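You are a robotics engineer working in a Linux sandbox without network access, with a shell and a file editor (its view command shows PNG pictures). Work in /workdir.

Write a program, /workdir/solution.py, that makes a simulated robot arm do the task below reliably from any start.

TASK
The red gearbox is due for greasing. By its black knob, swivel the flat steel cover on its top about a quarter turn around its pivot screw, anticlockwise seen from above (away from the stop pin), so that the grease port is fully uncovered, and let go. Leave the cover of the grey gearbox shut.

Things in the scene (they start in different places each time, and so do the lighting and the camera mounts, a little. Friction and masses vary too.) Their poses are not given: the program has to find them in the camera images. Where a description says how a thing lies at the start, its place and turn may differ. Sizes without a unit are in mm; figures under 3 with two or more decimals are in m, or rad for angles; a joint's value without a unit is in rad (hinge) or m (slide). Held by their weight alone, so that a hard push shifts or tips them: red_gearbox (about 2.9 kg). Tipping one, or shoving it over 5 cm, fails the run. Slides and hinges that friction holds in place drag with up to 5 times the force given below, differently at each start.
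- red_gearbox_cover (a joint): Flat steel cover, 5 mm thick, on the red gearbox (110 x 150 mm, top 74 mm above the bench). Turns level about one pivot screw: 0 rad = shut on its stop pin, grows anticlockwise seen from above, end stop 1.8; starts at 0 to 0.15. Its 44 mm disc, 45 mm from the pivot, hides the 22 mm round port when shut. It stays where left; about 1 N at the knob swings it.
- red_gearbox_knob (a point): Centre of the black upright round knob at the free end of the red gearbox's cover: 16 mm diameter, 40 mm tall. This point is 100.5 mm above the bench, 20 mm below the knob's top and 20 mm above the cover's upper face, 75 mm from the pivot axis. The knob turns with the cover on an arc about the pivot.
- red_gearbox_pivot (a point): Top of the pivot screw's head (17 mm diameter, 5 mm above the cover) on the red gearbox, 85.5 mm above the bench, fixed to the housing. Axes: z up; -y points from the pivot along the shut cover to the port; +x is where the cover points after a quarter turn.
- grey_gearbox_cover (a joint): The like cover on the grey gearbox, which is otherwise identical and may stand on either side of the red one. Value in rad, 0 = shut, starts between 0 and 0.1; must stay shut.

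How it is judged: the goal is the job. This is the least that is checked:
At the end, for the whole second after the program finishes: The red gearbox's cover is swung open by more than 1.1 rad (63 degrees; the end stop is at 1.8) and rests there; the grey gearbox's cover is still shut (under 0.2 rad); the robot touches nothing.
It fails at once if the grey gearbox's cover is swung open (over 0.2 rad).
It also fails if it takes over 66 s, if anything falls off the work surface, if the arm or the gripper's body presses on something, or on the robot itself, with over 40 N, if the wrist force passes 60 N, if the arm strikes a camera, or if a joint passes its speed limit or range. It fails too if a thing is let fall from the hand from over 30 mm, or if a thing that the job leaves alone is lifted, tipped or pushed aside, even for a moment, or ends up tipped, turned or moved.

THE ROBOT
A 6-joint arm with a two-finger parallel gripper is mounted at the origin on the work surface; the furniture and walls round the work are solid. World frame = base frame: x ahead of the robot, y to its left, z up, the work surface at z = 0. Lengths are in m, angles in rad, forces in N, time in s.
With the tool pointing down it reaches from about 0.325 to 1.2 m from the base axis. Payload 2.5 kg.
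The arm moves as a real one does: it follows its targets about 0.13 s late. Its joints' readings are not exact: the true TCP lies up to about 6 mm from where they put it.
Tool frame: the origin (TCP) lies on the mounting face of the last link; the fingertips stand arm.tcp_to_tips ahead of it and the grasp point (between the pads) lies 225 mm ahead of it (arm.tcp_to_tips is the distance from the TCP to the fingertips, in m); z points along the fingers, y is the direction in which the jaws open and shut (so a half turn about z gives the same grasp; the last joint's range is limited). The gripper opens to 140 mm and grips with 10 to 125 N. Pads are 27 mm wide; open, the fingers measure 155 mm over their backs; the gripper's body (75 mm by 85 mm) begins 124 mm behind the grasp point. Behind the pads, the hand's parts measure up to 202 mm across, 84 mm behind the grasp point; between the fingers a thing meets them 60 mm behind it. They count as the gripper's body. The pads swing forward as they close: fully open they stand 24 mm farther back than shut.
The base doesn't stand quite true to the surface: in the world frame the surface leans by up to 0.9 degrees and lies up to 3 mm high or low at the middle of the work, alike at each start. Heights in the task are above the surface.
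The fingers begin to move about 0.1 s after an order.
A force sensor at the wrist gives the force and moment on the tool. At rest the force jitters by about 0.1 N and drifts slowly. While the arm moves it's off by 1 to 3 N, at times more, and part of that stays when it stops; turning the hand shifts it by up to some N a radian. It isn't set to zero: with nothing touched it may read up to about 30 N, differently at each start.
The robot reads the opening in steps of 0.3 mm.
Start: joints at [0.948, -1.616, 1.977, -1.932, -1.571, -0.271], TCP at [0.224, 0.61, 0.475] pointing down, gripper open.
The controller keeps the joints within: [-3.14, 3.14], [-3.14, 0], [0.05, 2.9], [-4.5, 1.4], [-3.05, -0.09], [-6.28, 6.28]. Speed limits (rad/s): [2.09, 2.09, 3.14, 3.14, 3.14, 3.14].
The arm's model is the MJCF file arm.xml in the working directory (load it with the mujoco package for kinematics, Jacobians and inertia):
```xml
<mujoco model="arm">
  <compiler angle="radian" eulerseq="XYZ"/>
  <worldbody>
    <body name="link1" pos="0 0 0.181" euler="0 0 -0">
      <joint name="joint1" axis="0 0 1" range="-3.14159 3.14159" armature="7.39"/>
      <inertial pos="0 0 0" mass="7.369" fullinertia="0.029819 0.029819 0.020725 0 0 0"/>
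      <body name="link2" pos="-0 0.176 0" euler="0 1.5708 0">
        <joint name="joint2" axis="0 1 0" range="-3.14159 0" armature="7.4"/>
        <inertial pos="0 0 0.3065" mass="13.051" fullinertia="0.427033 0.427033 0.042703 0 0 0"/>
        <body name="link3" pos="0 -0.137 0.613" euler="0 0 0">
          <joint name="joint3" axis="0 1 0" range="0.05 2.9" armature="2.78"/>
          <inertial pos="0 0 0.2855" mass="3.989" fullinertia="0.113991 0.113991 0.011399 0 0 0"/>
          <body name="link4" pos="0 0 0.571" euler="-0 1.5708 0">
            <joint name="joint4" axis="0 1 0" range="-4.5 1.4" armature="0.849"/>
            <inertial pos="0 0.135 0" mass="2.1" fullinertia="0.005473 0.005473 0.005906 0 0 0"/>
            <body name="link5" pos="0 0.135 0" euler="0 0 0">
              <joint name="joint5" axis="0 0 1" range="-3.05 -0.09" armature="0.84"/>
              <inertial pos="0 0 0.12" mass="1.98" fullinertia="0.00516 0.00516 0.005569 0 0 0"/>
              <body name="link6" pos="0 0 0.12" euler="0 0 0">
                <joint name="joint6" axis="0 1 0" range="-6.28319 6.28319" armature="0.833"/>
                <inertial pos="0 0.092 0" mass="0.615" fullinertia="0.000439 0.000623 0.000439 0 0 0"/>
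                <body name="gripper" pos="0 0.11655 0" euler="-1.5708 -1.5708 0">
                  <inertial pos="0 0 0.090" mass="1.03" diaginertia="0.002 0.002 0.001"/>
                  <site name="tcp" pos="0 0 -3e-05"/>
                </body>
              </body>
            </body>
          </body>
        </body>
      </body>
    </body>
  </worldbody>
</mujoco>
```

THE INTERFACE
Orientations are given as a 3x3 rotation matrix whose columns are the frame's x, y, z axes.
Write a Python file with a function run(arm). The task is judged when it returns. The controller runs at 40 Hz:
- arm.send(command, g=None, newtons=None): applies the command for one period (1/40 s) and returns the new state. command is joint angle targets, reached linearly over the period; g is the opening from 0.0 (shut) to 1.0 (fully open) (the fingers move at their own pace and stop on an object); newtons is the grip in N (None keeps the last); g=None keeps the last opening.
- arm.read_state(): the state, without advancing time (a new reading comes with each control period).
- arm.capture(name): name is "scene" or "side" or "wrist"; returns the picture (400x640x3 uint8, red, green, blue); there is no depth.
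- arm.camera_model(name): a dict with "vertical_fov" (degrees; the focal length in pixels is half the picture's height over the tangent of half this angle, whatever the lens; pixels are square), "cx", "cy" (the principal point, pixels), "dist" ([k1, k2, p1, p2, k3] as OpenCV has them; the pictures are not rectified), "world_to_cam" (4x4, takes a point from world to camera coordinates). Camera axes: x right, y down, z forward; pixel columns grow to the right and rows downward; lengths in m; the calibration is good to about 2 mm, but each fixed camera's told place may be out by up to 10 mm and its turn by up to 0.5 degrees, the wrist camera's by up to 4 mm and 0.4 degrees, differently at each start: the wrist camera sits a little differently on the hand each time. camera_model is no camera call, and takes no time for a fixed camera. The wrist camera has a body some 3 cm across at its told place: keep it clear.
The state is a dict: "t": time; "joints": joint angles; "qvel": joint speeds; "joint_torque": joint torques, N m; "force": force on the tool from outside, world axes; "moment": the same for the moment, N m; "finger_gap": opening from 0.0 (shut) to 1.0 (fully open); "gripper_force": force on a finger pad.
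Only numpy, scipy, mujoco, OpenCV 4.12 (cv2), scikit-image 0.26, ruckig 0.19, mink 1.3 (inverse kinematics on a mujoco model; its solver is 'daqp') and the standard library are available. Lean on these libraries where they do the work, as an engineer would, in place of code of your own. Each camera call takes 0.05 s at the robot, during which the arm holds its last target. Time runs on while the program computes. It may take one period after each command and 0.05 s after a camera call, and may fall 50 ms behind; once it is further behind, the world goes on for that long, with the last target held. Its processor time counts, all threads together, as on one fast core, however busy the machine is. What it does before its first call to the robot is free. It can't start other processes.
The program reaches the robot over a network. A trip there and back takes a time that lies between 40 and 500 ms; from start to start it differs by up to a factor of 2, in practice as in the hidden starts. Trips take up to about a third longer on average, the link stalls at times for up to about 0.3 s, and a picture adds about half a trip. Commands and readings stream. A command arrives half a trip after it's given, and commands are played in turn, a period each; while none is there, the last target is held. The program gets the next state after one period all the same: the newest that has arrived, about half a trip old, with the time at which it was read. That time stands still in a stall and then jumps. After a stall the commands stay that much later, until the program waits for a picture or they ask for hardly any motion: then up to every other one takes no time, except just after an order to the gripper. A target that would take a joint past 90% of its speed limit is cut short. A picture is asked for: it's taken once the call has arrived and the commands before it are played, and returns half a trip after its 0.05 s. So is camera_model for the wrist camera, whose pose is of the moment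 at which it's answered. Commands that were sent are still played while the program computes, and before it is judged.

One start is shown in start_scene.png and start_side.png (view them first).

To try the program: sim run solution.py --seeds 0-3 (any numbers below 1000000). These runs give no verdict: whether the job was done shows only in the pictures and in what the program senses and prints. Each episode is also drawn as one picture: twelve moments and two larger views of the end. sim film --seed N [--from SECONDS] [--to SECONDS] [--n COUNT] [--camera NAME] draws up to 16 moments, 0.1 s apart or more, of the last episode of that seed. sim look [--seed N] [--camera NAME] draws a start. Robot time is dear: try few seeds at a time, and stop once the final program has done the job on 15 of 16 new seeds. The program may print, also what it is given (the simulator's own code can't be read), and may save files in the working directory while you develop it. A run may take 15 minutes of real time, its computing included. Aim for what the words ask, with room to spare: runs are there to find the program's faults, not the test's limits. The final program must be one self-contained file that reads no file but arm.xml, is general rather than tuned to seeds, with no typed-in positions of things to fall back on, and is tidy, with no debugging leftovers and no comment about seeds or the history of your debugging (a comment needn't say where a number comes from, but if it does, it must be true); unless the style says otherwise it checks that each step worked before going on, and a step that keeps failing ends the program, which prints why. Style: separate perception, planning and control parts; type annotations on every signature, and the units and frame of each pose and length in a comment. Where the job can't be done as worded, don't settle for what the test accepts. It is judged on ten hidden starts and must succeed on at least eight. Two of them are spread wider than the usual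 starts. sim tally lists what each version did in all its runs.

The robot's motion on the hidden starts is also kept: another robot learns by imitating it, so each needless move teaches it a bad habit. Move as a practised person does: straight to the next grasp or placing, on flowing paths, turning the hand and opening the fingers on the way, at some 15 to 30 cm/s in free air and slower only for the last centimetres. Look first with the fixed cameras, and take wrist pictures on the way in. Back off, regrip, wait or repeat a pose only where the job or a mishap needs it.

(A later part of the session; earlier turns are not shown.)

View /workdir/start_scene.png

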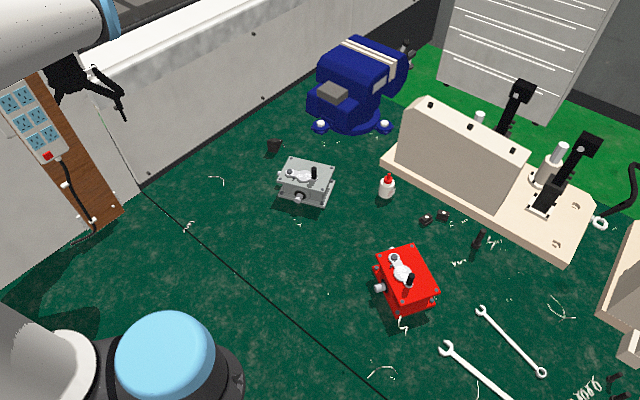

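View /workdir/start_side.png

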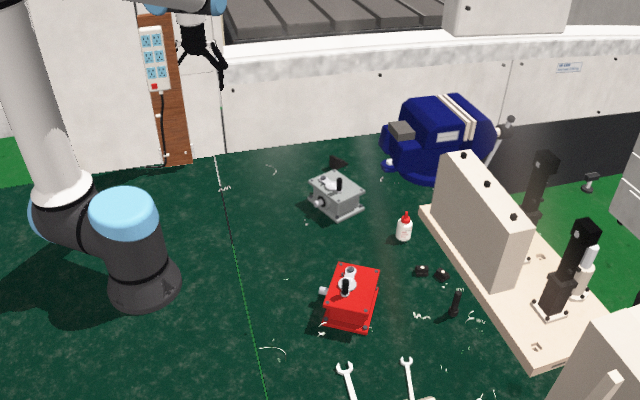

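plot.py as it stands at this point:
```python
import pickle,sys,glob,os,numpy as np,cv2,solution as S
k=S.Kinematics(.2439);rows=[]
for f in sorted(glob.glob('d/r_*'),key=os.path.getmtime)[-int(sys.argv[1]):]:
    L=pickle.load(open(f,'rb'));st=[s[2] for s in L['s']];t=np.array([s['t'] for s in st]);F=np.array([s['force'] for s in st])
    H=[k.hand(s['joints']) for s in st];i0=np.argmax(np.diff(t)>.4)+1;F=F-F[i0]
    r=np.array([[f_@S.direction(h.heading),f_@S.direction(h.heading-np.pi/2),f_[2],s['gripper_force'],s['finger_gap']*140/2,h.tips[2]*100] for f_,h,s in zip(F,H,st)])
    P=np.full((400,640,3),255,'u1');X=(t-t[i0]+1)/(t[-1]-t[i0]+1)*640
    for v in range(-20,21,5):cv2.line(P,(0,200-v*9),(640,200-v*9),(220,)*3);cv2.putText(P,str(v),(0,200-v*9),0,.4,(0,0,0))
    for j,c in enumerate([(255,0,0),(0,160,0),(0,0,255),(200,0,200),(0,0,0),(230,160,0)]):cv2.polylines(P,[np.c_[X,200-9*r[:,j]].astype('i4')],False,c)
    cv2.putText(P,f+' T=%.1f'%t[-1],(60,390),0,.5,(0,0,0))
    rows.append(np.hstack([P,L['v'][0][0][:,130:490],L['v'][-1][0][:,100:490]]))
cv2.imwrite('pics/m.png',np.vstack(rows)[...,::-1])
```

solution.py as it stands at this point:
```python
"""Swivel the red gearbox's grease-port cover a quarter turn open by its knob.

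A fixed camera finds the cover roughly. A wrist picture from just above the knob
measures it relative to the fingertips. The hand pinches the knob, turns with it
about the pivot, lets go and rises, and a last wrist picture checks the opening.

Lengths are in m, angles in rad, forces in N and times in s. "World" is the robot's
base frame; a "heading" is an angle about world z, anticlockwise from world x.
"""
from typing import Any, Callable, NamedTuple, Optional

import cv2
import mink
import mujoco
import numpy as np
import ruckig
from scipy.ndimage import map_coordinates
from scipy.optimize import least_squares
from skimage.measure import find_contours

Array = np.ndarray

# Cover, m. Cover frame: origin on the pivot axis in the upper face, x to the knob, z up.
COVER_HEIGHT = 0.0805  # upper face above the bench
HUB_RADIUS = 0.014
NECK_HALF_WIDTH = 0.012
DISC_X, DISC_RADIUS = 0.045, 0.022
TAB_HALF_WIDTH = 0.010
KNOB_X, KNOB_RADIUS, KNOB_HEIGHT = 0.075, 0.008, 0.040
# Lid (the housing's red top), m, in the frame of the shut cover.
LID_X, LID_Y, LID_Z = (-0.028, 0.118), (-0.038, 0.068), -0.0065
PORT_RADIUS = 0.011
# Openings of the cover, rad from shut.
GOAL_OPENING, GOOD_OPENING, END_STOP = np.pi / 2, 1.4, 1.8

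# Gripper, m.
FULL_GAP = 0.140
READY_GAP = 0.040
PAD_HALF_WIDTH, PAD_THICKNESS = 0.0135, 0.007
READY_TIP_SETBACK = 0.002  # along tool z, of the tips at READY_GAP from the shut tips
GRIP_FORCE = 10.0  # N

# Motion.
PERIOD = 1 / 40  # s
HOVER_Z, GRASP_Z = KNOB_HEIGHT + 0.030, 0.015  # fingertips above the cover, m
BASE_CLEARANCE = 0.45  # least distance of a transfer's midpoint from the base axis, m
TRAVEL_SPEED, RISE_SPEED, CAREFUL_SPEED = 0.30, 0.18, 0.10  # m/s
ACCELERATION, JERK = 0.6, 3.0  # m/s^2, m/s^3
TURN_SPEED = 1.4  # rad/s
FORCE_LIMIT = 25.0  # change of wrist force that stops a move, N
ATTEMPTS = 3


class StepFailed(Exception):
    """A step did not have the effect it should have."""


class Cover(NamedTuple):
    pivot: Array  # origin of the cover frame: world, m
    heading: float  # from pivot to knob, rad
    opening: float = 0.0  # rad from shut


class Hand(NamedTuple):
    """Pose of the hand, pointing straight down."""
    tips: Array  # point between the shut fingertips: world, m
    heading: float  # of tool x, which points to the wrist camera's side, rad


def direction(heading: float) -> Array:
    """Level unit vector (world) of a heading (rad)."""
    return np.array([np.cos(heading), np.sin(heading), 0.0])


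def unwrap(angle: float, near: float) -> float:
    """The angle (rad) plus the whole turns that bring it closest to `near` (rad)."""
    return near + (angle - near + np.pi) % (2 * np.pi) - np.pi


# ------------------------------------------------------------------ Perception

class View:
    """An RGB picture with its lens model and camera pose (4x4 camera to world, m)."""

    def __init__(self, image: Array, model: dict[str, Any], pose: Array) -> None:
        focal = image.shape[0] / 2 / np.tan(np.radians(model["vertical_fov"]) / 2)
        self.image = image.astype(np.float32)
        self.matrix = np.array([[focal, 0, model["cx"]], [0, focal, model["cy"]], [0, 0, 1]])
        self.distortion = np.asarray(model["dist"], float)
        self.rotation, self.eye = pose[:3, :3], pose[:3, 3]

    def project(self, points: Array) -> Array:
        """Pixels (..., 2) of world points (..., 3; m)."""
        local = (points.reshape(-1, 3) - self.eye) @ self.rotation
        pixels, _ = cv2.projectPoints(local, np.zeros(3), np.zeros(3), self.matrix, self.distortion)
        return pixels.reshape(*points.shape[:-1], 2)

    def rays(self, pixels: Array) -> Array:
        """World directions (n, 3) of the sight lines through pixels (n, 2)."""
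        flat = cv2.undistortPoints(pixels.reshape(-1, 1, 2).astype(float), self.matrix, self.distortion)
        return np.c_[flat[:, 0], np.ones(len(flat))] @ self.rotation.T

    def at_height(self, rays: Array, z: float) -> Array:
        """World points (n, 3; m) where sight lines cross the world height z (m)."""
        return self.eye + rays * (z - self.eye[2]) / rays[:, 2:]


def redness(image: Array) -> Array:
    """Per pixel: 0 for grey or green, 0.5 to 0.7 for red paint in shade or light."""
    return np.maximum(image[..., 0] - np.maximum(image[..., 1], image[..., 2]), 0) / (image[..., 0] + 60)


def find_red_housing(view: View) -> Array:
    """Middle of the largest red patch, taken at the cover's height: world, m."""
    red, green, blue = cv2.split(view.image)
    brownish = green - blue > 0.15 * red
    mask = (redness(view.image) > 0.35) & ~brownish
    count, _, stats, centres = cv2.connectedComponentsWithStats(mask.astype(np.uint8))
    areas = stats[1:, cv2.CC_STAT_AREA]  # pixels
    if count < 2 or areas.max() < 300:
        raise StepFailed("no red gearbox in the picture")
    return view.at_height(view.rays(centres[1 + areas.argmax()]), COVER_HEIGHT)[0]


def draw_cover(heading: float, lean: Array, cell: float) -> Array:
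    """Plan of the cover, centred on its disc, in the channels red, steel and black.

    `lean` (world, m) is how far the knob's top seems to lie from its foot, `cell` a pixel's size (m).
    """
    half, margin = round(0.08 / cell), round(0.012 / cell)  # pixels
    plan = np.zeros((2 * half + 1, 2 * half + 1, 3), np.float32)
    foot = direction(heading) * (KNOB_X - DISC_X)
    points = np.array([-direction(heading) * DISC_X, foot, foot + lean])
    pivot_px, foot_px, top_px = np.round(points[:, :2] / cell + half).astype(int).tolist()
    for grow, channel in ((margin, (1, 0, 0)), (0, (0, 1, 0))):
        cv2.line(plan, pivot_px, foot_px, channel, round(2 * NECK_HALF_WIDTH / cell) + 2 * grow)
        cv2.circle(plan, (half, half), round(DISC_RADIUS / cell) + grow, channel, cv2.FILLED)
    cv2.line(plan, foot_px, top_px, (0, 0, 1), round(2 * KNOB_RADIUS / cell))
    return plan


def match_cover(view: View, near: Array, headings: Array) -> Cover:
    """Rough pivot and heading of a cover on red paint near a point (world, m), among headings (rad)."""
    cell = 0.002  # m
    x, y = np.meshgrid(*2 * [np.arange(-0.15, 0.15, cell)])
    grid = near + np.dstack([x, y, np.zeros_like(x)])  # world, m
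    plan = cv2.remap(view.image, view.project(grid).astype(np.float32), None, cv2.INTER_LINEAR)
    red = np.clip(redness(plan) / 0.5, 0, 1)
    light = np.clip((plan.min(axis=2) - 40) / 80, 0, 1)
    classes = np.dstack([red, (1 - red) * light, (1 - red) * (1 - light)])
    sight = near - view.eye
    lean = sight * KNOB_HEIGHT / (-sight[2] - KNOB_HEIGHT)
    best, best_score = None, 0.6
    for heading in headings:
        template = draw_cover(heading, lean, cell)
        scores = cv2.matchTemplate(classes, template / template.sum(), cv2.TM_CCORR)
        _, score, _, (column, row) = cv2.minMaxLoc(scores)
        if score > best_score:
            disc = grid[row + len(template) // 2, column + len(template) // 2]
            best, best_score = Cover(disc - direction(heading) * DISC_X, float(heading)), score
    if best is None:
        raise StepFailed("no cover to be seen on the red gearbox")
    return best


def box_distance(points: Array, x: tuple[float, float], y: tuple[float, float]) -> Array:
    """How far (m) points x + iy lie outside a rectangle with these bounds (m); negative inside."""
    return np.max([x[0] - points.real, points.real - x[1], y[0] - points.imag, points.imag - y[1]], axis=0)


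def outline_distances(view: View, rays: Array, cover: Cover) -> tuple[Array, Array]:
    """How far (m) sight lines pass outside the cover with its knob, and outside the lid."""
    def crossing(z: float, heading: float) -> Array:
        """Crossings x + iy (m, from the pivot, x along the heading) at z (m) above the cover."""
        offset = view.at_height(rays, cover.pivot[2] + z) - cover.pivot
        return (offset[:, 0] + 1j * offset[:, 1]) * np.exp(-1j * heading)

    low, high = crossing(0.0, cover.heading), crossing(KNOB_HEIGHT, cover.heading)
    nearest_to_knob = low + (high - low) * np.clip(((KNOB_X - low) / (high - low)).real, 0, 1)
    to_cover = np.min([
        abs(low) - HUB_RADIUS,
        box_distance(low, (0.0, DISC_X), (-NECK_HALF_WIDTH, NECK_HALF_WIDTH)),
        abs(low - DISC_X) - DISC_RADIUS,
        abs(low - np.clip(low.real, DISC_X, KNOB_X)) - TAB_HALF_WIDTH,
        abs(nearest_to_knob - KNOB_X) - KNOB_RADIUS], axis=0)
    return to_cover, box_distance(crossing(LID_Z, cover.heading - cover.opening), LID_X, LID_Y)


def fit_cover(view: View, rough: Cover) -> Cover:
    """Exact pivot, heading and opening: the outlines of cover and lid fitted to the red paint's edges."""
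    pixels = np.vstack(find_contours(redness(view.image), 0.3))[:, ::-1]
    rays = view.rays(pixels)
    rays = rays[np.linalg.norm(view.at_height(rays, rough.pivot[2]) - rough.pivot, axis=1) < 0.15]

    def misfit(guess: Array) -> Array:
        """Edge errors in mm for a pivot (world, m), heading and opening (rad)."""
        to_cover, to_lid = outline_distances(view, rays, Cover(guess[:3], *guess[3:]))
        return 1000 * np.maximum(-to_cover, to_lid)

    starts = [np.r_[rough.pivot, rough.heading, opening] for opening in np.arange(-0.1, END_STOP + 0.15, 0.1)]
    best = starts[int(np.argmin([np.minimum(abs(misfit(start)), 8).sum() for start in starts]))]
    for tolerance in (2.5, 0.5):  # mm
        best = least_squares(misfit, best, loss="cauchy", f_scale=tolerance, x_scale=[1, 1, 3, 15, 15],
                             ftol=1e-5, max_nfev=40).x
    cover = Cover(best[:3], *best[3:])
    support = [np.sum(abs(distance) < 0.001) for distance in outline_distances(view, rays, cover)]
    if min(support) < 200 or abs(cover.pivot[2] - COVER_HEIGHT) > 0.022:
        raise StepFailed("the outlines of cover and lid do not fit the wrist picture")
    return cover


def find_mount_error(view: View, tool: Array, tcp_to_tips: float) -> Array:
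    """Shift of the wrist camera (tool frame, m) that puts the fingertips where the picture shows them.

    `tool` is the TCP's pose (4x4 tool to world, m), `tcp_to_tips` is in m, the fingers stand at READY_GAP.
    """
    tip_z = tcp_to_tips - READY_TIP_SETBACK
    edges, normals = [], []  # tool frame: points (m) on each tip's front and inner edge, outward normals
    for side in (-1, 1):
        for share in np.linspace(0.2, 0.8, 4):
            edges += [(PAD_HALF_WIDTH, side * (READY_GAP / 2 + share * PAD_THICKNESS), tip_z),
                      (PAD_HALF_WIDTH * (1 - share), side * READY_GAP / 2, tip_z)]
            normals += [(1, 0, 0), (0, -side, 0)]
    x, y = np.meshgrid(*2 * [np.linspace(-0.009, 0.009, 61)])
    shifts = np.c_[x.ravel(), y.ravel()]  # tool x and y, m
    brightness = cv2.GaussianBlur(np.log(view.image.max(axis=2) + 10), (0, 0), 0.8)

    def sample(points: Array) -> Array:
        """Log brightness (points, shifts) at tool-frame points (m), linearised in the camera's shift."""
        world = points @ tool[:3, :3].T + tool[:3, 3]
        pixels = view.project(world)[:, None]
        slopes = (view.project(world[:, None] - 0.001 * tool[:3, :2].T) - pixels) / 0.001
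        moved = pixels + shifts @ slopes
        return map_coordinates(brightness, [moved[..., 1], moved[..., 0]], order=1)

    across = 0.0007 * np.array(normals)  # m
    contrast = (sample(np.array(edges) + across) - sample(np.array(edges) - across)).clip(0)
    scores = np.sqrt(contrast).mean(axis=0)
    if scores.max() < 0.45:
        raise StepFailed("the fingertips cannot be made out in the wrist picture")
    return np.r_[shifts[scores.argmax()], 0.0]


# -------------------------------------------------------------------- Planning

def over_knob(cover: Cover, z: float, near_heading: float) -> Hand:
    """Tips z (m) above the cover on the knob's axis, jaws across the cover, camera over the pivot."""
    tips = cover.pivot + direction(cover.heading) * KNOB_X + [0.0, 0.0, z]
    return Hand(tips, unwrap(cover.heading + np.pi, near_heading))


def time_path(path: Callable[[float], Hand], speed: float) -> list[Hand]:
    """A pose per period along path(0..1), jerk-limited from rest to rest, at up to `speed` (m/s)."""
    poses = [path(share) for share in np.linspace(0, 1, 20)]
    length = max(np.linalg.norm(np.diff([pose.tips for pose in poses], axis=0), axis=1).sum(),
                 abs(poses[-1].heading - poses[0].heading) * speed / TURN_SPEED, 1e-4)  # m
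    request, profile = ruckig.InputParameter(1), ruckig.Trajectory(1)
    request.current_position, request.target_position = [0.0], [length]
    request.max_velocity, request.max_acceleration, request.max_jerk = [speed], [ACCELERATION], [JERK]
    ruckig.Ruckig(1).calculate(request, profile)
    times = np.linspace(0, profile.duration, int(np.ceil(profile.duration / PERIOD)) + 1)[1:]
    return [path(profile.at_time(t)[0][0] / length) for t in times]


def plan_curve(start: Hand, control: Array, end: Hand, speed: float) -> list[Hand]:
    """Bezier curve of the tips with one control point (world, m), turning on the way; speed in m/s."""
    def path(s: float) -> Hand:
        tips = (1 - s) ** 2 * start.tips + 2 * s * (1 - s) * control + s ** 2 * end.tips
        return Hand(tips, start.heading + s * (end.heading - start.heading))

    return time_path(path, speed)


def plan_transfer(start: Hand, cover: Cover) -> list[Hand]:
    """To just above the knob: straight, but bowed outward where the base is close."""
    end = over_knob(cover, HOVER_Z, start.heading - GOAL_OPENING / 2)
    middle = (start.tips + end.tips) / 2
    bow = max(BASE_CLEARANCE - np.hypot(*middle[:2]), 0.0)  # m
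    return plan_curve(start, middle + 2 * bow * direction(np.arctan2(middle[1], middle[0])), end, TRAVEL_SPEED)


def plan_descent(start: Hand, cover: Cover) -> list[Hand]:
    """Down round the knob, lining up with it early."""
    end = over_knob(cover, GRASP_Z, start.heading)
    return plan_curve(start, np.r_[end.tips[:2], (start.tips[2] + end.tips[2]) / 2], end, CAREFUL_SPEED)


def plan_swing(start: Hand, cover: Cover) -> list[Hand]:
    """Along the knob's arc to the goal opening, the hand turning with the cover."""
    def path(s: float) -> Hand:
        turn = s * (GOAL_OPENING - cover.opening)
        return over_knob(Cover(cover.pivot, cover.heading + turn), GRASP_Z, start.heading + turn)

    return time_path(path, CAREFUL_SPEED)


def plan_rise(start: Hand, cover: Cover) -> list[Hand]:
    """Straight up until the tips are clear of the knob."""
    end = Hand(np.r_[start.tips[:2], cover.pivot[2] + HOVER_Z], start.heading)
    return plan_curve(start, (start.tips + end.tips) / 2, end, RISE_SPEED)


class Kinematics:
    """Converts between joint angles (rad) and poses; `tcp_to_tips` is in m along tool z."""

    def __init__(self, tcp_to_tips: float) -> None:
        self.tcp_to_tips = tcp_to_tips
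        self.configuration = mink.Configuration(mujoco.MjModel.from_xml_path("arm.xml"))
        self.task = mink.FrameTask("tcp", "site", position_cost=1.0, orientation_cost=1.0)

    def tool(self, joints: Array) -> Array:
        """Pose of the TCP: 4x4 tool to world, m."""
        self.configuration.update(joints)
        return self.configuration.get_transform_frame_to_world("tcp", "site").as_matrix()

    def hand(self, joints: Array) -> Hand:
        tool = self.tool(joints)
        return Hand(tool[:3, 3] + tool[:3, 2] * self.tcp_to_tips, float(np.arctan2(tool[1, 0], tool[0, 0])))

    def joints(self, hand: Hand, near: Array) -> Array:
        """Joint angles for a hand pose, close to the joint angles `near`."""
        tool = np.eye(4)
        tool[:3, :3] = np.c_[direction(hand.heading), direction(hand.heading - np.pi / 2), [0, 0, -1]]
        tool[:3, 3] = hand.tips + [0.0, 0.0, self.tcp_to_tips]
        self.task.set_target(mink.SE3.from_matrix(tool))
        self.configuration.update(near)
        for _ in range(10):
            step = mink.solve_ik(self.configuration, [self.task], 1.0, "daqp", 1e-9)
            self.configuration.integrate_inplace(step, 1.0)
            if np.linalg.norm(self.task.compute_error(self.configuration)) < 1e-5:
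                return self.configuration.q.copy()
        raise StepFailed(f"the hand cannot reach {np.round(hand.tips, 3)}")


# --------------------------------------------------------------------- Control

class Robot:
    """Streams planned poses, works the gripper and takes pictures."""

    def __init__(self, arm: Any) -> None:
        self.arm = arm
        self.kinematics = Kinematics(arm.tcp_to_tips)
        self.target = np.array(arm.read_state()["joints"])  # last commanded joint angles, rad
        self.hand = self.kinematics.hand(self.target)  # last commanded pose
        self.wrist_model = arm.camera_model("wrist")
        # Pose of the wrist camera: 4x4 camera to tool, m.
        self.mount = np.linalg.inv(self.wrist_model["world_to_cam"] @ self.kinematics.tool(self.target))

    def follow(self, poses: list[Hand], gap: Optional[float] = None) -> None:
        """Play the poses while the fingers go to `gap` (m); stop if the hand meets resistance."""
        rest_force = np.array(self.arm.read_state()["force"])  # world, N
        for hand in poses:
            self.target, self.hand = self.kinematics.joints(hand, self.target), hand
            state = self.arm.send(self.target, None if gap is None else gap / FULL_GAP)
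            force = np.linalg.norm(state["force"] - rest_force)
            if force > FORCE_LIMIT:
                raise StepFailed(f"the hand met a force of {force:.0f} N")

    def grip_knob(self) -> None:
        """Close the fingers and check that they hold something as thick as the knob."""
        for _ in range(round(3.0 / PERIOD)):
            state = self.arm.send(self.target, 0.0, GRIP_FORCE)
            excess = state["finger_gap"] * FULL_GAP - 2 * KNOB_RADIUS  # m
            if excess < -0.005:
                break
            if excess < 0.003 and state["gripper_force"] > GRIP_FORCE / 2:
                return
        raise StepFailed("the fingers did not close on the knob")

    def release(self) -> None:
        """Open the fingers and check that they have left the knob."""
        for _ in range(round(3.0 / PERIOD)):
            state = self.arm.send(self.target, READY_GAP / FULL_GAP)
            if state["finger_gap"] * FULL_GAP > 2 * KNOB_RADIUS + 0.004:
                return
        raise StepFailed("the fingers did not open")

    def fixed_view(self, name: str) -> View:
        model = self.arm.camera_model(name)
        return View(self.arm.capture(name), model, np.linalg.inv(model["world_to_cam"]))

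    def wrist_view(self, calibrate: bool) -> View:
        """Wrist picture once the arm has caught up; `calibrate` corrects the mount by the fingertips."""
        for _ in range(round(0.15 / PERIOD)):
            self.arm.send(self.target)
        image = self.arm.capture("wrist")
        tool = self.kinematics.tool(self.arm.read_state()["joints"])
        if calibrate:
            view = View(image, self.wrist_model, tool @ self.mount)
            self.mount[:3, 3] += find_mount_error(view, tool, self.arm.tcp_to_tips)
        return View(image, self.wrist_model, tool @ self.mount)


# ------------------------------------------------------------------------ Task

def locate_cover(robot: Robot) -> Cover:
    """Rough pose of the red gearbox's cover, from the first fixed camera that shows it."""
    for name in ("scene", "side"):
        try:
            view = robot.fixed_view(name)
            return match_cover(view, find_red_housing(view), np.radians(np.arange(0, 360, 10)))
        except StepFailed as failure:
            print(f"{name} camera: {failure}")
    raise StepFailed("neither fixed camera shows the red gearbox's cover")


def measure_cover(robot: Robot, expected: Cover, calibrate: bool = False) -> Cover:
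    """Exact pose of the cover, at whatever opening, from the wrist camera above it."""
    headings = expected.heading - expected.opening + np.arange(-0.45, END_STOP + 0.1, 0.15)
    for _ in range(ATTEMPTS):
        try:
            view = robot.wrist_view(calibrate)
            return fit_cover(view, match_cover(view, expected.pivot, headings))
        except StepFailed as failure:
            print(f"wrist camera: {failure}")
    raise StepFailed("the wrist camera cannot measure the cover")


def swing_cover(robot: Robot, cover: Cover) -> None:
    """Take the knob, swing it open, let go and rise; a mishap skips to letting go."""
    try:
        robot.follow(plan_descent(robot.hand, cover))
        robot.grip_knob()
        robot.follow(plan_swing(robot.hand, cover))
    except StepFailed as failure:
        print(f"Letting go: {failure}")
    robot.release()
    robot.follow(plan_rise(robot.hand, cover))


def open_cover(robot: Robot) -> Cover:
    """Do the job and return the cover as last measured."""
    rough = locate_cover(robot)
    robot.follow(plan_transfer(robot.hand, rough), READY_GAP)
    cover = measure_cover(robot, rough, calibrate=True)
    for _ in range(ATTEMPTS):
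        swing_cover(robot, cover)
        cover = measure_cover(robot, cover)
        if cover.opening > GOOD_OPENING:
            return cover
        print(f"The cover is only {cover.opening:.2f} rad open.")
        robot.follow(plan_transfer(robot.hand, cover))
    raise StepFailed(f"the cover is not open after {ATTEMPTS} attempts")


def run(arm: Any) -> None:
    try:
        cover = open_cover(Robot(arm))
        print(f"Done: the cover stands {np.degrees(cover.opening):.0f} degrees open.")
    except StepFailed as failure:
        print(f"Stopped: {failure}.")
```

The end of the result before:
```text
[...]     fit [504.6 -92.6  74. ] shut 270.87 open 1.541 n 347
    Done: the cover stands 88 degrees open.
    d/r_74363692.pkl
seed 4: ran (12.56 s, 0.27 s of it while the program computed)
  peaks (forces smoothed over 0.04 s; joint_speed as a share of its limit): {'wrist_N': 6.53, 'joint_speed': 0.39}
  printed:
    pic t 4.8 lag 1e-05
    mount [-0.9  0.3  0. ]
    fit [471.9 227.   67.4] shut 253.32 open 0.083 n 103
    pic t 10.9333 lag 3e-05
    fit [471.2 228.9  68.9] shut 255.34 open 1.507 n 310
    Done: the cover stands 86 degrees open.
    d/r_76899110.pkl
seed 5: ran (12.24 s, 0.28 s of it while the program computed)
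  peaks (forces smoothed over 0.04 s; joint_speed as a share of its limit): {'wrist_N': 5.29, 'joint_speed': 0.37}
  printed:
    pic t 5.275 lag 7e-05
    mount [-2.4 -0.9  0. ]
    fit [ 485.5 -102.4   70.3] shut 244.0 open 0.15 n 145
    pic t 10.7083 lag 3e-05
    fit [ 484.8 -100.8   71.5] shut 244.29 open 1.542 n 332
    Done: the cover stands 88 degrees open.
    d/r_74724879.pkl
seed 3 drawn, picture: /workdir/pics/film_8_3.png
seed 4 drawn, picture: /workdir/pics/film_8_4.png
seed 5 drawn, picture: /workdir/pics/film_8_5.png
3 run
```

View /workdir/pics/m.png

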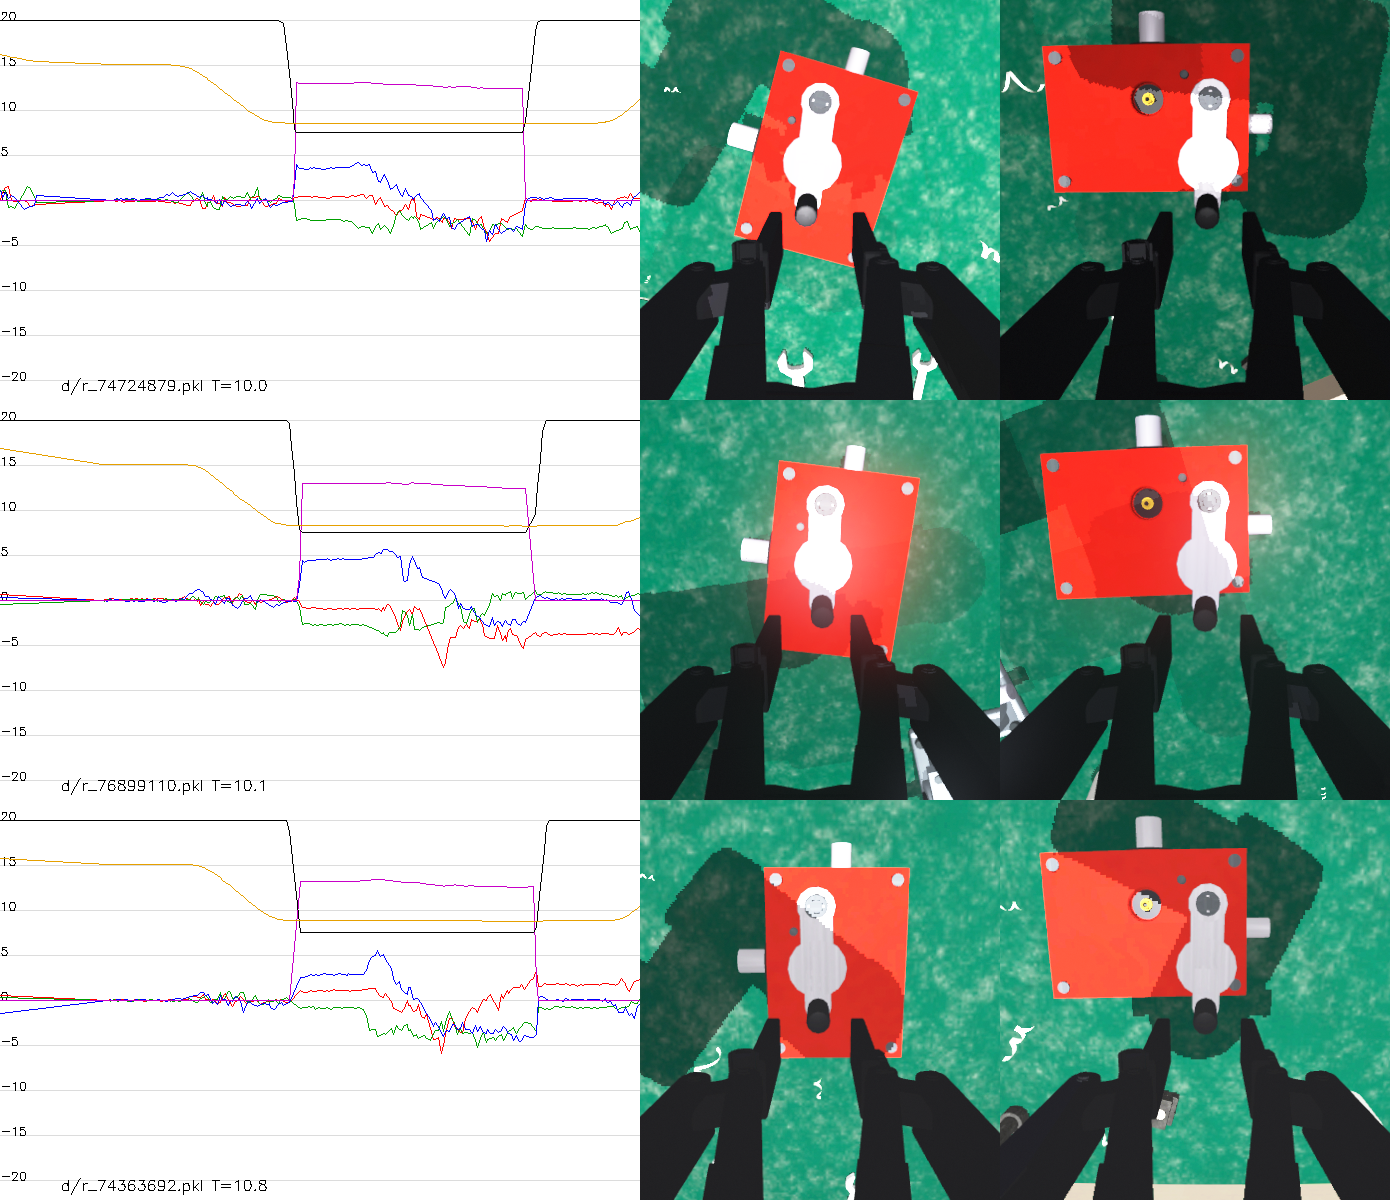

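```bash
cd /workdir; python - <<'E'
s=open('tail.py').read()
s=s.replace("    finally:\n","    finally:\n        LOG['after']=arm.capture('scene')\n")
open('tail.py','w').write(s)
E
cat > moved.py <<'E'
import pickle,sys,glob,os,numpy as np,cv2,solution as S
rows=[]
for f in sorted(glob.glob('d/r_*'),key=os.path.getmtime)[-int(sys.argv[1]):]:
    L=pickle.load(open(f,'rb'));im,m=L['fixed'][0];v=S.View(im,m,np.linalg.inv(m['world_to_cam']))
    r=S.match_cover(v,S.find_red_housing(v),np.radians(np.arange(0,360,10)));c=S.Cover(*L['c'][0]);a=c.heading-c.opening
    X,Y=np.meshgrid(*2*[np.arange(-.15,.15,.001)]);G=r.pivot+X[...,None]*S.direction(a)+Y[...,None]*S.direction(a+np.pi/2)
    uv=v.project(G).astype('f4');A,B=[cv2.remap(i.astype('f4'),uv,None,cv2.INTER_LINEAR) for i in(im,L['after'])]
    mask=~(((X>-.02)&(X<.11)&(abs(Y-.012)<.042))|((abs(X-.005)<.045)&(Y>0)))
    _,W=cv2.findTransformECC(np.clip(S.redness(A),0,.45),np.clip(S.redness(B),0,.45),np.eye(2,3,dtype='f4'),cv2.MOTION_EUCLIDEAN,(3,100,1e-6),mask.astype('u1'),5)
    print(f,'turn deg',np.degrees(W[1,0]).round(2),'centre shift mm',(W@[195,165,1]-[195,165]).round(2))
    rows.append(np.hstack([A,B,np.clip(128+2*(B-A),0,255)]))
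cv2.imwrite('pics/m2.png',np.vstack(rows)[...,::-1].astype('u1'))
E
cat solution.py tail.py > dev.py; sim run dev.py --seeds 3-4 | grep -E 'seed|fit|peaks'; python moved.py 2; sim film --seed 4 --from 5 --to 11 --n 12 --camera wrist
```

View /workdir/pics/m2.png

```text
seed 3: ran (14.24 s, 0.26 s of it while the program computed)
  peaks (forces smoothed over 0.04 s; joint_speed as a share of its limit): {'wrist_N': 6.12, 'joint_speed': 0.36}
    fit [506.1 -93.2  72.9] shut 270.0 open 0.018 n 146
    fit [504.6 -92.6  74. ] shut 270.87 open 1.541 n 347
seed 4: ran (13.42 s, 0.26 s of it while the program computed)
  peaks (forces smoothed over 0.04 s; joint_speed as a share of its limit): {'wrist_N': 6.53, 'joint_speed': 0.39}
    fit [471.9 227.   67.4] shut 253.32 open 0.083 n 103
    fit [471.2 228.9  68.9] shut 255.34 open 1.507 n 310
seed 3 drawn, picture: /workdir/pics/film_10_3.png
seed 4 drawn, picture: /workdir/pics/film_10_4.png
d/r_76899110.pkl turn deg 1.83 centre shift mm [-1.04 -1.05]
d/r_74363692.pkl turn deg 0.93 centre shift mm [-0.95 -0.32]
picture: /workdir/pics/part_0_4.png
```

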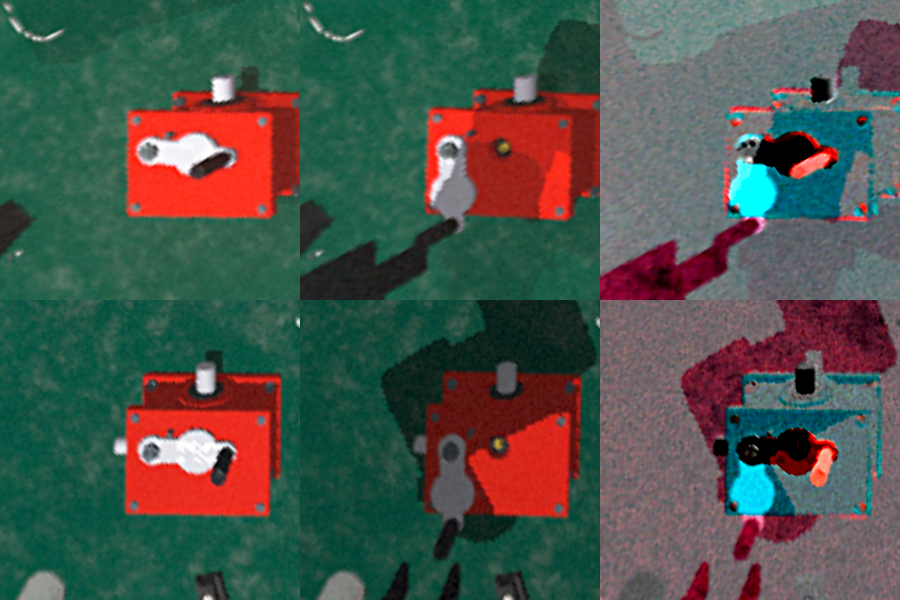

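```bash
cd /workdir; cat > lag.py <<'E'
import pickle,sys,glob,os,numpy as np,solution as S
np.set_printoptions(precision=1,suppress=True,linewidth=200)
k=S.Kinematics(.2439)
for f in sorted(glob.glob('d/r_*'),key=os.path.getmtime)[-int(sys.argv[1]):]:
    L=pickle.load(open(f,'rb'));c=S.Cover(*L['c'][0]);st=[s[2] for s in L['s'] if s[2]['gripper_force']>5][16::4]
    H=[k.hand(s['joints']) for s in st];d=np.array([h.tips-c.pivot for h in H]);a=np.array([S.unwrap(x,c.heading)-c.heading for x in np.arctan2(d[:,1],d[:,0])])
    print(f);print('ang',np.degrees(a));print('dr ',np.hypot(d[:,0],d[:,1])*1e3-75);print('z  ',d[:,2]*1e3);print('dyaw',np.degrees([S.unwrap(h.heading-c.heading-np.pi-x,0) for h,x in zip(H,a)]))
    print('Fx ',np.array([(s['force']-st[0]['force'])@S.direction(h.heading) for s,h in zip(st,H)]))
    print(np.array([s['qvel'][:4]*10 for s in st]).T)
E
python lag.py 3
```

View /workdir/pics/part_0_4.png

```text
d/r_74724879.pkl
ang [-0.   0.1  1.1  3.5  9.5 17.2 24.6 30.2 30.9 43.4 47.5 53.  62.1 67.4 72.6 79. ]
dr  [ 0.  -0.  -0.1 -0.1 -0.2 -0.2 -0.2 -0.3 -0.3 -0.2 -0.2 -0.1 -0.1 -0.3 -0.3 -0.2]
z   [15.1 15.  15.  15.  15.  15.  15.  15.  15.  14.9 14.9 15.  14.9 14.9 14.9 14.8]
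dyaw [0.  0.1 0.1 0.1 0.2 0.2 0.1 0.1 0.1 0.2 0.1 0.1 0.2 0.1 0.1 0. ]
Fx  [ 0.   0.  -0.3 -1.1 -1.4 -2.3 -1.2 -3.7 -3.1 -3.9 -4.  -4.3 -4.4 -5.9 -6.1 -4.2]
[[-0.   0.   0.3  0.6  1.   1.3  1.4  1.5  1.5  1.7  1.4  0.9  1.6  1.7  1.6  0.7]
 [-0.   0.1  0.6  1.1  1.7  1.8  1.7  1.6  1.6  1.3  1.   0.6  0.8  0.7  0.5  0.2]
 [ 0.  -0.1 -0.4 -0.8 -1.3 -1.4 -1.4 -1.3 -1.3 -1.1 -0.9 -0.5 -0.7 -0.6 -0.5 -0.2]
 [-0.  -0.  -0.1 -0.3 -0.4 -0.4 -0.3 -0.3 -0.2 -0.2 -0.1 -0.1 -0.1 -0.  -0.  -0. ]]
d/r_76899110.pkl
ang [-0.  -0.  -0.   0.   0.4  1.5  5.5  7.1  9.9 15.2 31.5 39.1 47.2 54.7 64.2 71.6 75.7 79.7 83.4]
dr  [ 0.   0.   0.   0.   0.  -0.  -0.  -0.  -0.  -0.1 -0.  -0.1 -0.2 -0.3 -0.4 -0.4 -0.4 -0.4 -0.3]
z   [15.1 15.1 15.1 15.1 15.1 15.  15.  15.  15.  15.  15.  15.  14.9 14.9 14.8 14.8 14.8 14.8 14.8]
dyaw [0.  0.  0.  0.  0.1 0.1 0.2 0.1 0.1 0.2 0.1 0.2 0.2 0.2 0.2 0.2 0.2 0.1 0.1]
Fx  [ 0.   0.   0.  -0.   0.1  0.4 -2.7 -1.4 -1.1 -1.5 -7.5 -5.1 -4.1 -4.1 -6.4 -6.  -7.  -6.4 -8. ]
[[ 0.   0.   0.  -0.  -0.  -0.1 -0.1 -0.1  0.   0.2  0.7  0.9  1.1  1.3  1.4  1.5  1.4  1.1  0.5]
 [-0.  -0.   0.   0.   0.2  0.6  1.3  1.1  1.   1.7  1.9  1.9  1.8  1.6  1.5  1.3  1.1  0.8  0.3]
 [ 0.  -0.  -0.  -0.  -0.2 -0.5 -1.  -0.8 -0.7 -1.3 -1.6 -1.6 -1.5 -1.5 -1.3 -1.2 -1.  -0.8 -0.3]
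 [ 0.   0.   0.  -0.  -0.1 -0.2 -0.4 -0.3 -0.2 -0.4 -0.4 -0.3 -0.2 -0.2 -0.1 -0.1 -0.1 -0.1 -0. ]]
d/r_74363692.pkl
ang [ 0.   0.   0.   0.2  1.7  7.4 13.8 18.5 25.4 33.3 40.7 47.1 55.4 62.9 69.8 77.2 81.7 86.3]
dr  [ 0.  -0.   0.  -0.  -0.  -0.1 -0.1 -0.1 -0.1 -0.1 -0.1 -0.1 -0.2 -0.3 -0.4 -0.5 -0.5 -0.4]
z   [15.1 15.1 15.1 15.1 15.1 15.  15.  15.  15.  15.  15.  15.  14.9 14.9 14.8 14.8 14.7 14.7]
dyaw [-0.  -0.  -0.   0.   0.1  0.2  0.2  0.2  0.2  0.2  0.2  0.2  0.2  0.2  0.1  0.1  0.  -0. ]
Fx  [ 0.  -0.1  0.   0.2 -0.7 -2.2 -1.2 -2.4 -2.9 -5.5 -3.4 -5.  -2.1 -1.2 -1.3 -1.   0.1  0.7]
[[ 0.  -0.   0.   0.1  0.5  1.1  1.1  1.3  1.5  1.7  1.5  1.5  1.7  1.7  1.7  1.6  1.3  0.7]
 [-0.   0.   0.   0.1  0.6  1.3  1.2  1.2  1.2  1.1  0.9  0.7  0.6  0.4  0.2  0.  -0.1 -0.1]
 [-0.  -0.  -0.  -0.1 -0.6 -1.2 -1.  -1.1 -1.1 -1.  -0.8 -0.7 -0.5 -0.4 -0.2 -0.   0.1  0.1]
 [ 0.   0.  -0.  -0.  -0.1 -0.2 -0.1 -0.1 -0.1 -0.1 -0.  -0.  -0.   0.  -0.  -0.   0.   0. ]]
```

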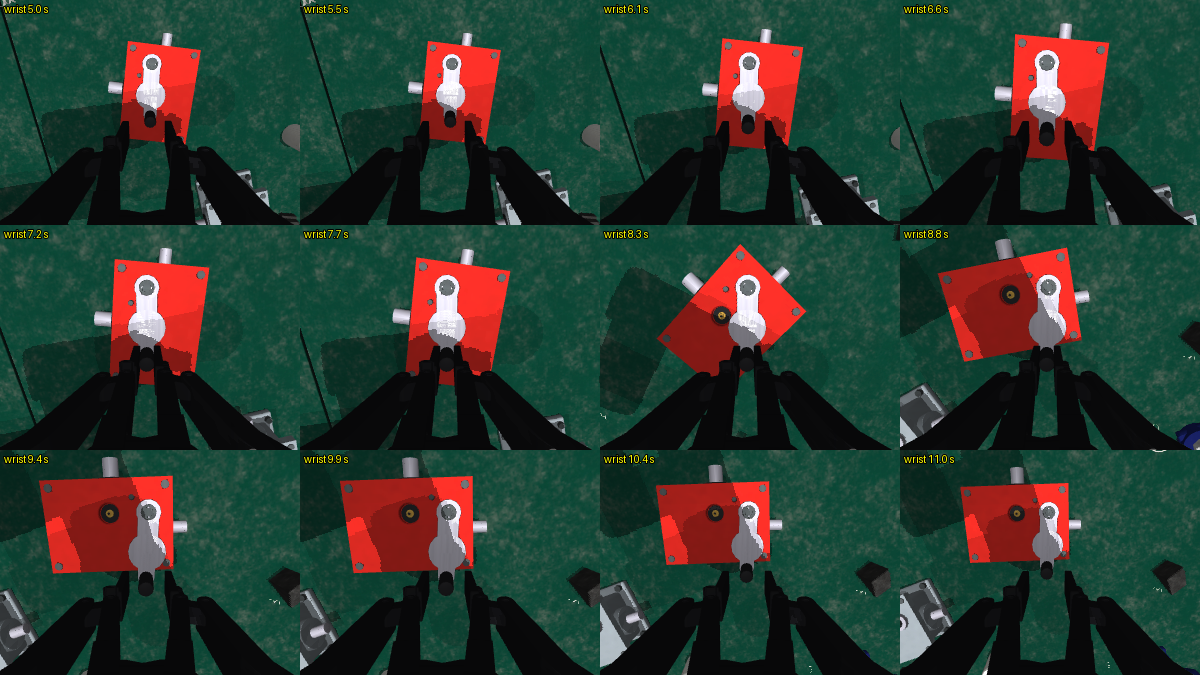

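```bash
cd /workdir; sed -e 's/self.arm.send(self.target, 0.0, GRIP_FORCE)/self.arm.send(self.target, 0.0155 \/ FULL_GAP, GRIP_FORCE)/' -e 's/ and state\["gripper_force"\] > GRIP_FORCE \/ 2//' solution.py | cat - tail.py > dev.py; sim run dev.py --seeds 3-4 | grep -E 'seed|fit|peaks|Let'; python moved.py 2; python plot.py 2
```

View /workdir/pics/m.png

```text
seed 3: ran (14.24 s, 0.26 s of it while the program computed)
  peaks (forces smoothed over 0.04 s; joint_speed as a share of its limit): {'wrist_N': 6.57, 'joint_speed': 0.36}
    fit [506.1 -93.2  72.9] shut 270.0 open 0.018 n 146
    fit [504.6 -92.5  74. ] shut 270.9 open 1.536 n 347
seed 4: ran (13.4 s, 0.26 s of it while the program computed)
  peaks (forces smoothed over 0.04 s; joint_speed as a share of its limit): {'wrist_N': 5.93, 'joint_speed': 0.39}
    fit [471.9 227.   67.4] shut 253.32 open 0.083 n 103
    fit [471.8 229.4  68.9] shut 255.04 open 1.501 n 309
seed 3 drawn, picture: /workdir/pics/film_12_3.png
seed 4 drawn, picture: /workdir/pics/film_12_4.png
d/r_74363692.pkl turn deg 0.93 centre shift mm [-1.12 -0.24]
d/r_76899110.pkl turn deg 1.54 centre shift mm [-1.62 -0.74]
```

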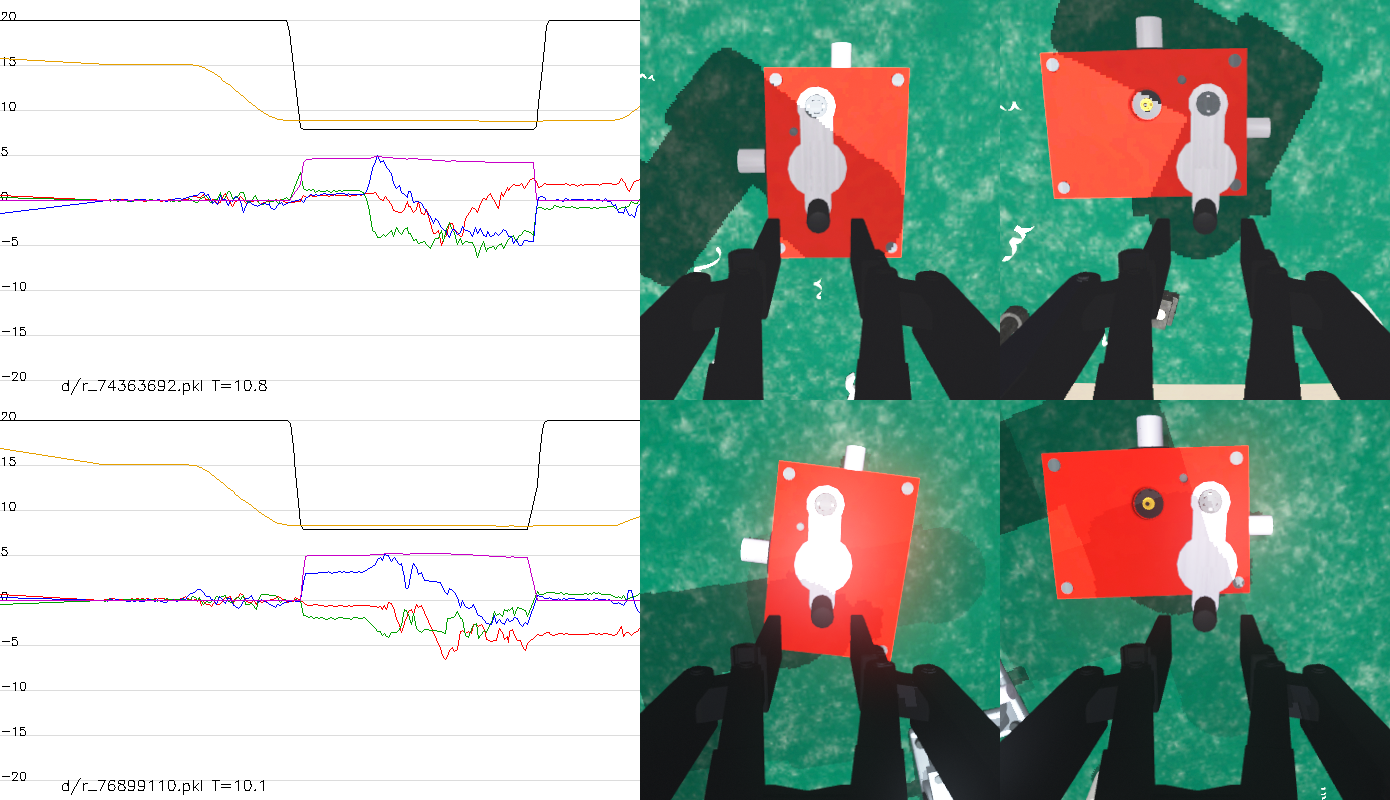

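```bash
cd /workdir; sed -e 's/self.arm.send(self.target, 0.0, GRIP_FORCE)/self.arm.send(self.target, 0.0175 \/ FULL_GAP, GRIP_FORCE)/' -e 's/ and state\["gripper_force"\] > GRIP_FORCE \/ 2//' solution.py | cat - tail.py > dev.py; sim run dev.py --seeds 3-4 | grep -E 'seed|fit|peaks|Let'; python moved.py 2; python plot.py 2
```

View /workdir/pics/m.png

```text
seed 3: ran (14.24 s, 0.27 s of it while the program computed)
  peaks (forces smoothed over 0.04 s; joint_speed as a share of its limit): {'wrist_N': 6.51, 'joint_speed': 0.36}
    fit [506.1 -93.2  72.9] shut 270.0 open 0.018 n 146
    fit [504.9 -92.7  74. ] shut 270.48 open 1.534 n 347
seed 4: ran (13.41 s, 0.27 s of it while the program computed)
  peaks (forces smoothed over 0.04 s; joint_speed as a share of its limit): {'wrist_N': 5.5, 'joint_speed': 0.39}
    fit [471.9 227.   67.4] shut 253.32 open 0.083 n 103
    fit [472.2 229.5  68.9] shut 254.78 open 1.491 n 309
seed 3 drawn, picture: /workdir/pics/film_14_3.png
seed 4 drawn, picture: /workdir/pics/film_14_4.png
d/r_74363692.pkl turn deg 0.55 centre shift mm [-0.66 -0.19]
d/r_76899110.pkl turn deg 1.27 centre shift mm [-1.62 -0.44]
```

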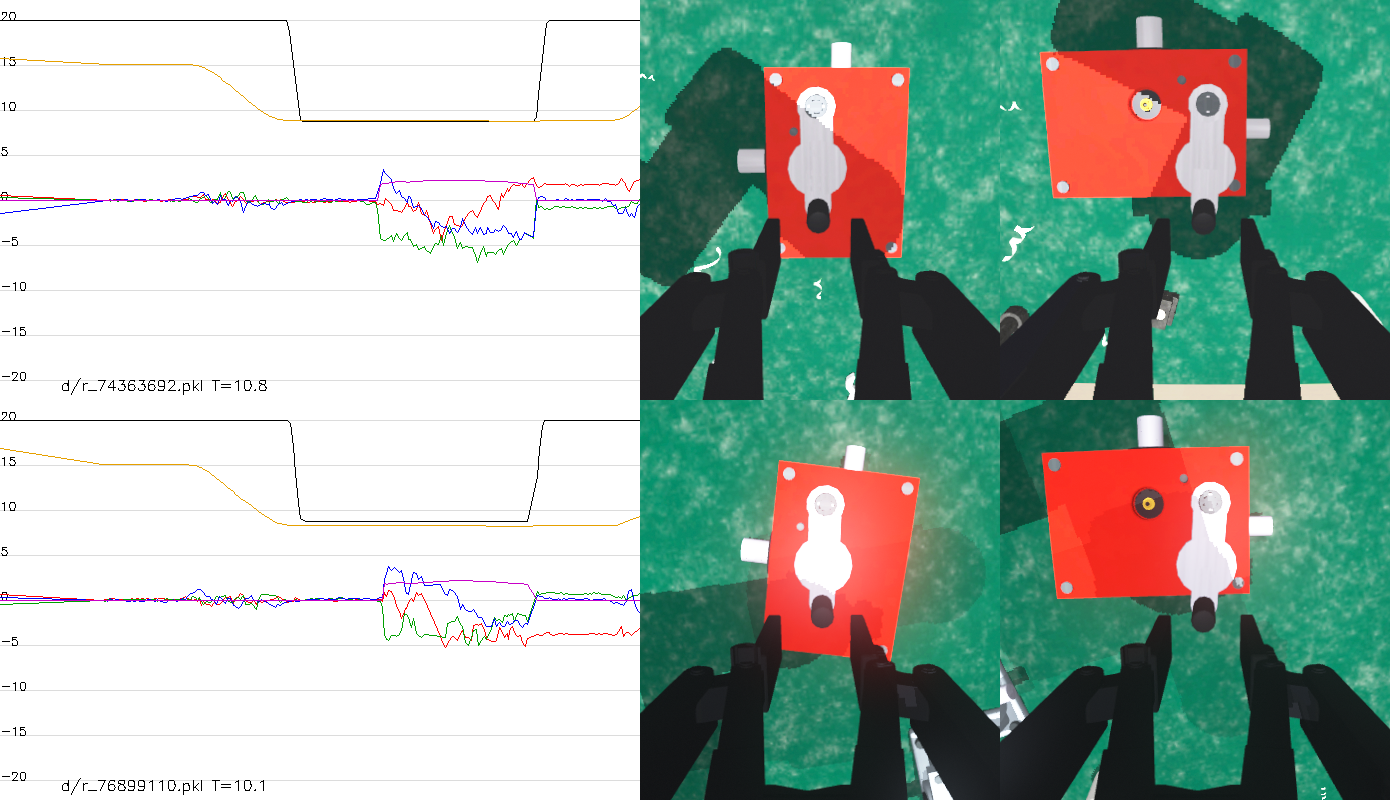

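```bash
cd /workdir; sed -e 's/turn), GRASP_Z, start.heading + turn/turn), GRASP_Z - s * 0.002, start.heading + turn/' solution.py | cat - tail.py > dev.py; sim run dev.py --seeds 3-4 | grep -E 'seed|fit|peaks|Let'; python moved.py 2; python plot.py 2
```

View /workdir/pics/m.png

```text
seed 3: ran (14.24 s, 0.27 s of it while the program computed)
  peaks (forces smoothed over 0.04 s; joint_speed as a share of its limit): {'wrist_N': 21.85, 'joint_speed': 0.36}
    fit [506.1 -93.2  72.9] shut 270.0 open 0.018 n 146
    fit [505.3 -93.   73.8] shut 269.93 open 1.553 n 347
seed 4: ran (13.43 s, 0.27 s of it while the program computed)
  peaks (forces smoothed over 0.04 s; joint_speed as a share of its limit): {'wrist_N': 14.1, 'joint_speed': 0.39}
    fit [471.9 227.   67.4] shut 253.32 open 0.083 n 103
    fit [472.7 228.   68.9] shut 253.23 open 1.556 n 310
seed 3 drawn, picture: /workdir/pics/film_16_3.png
seed 4 drawn, picture: /workdir/pics/film_16_4.png
d/r_74363692.pkl turn deg 0.08 centre shift mm [ 0.02 -0.17]
d/r_76899110.pkl turn deg 0.01 centre shift mm [ 0.08 -0.01]
```

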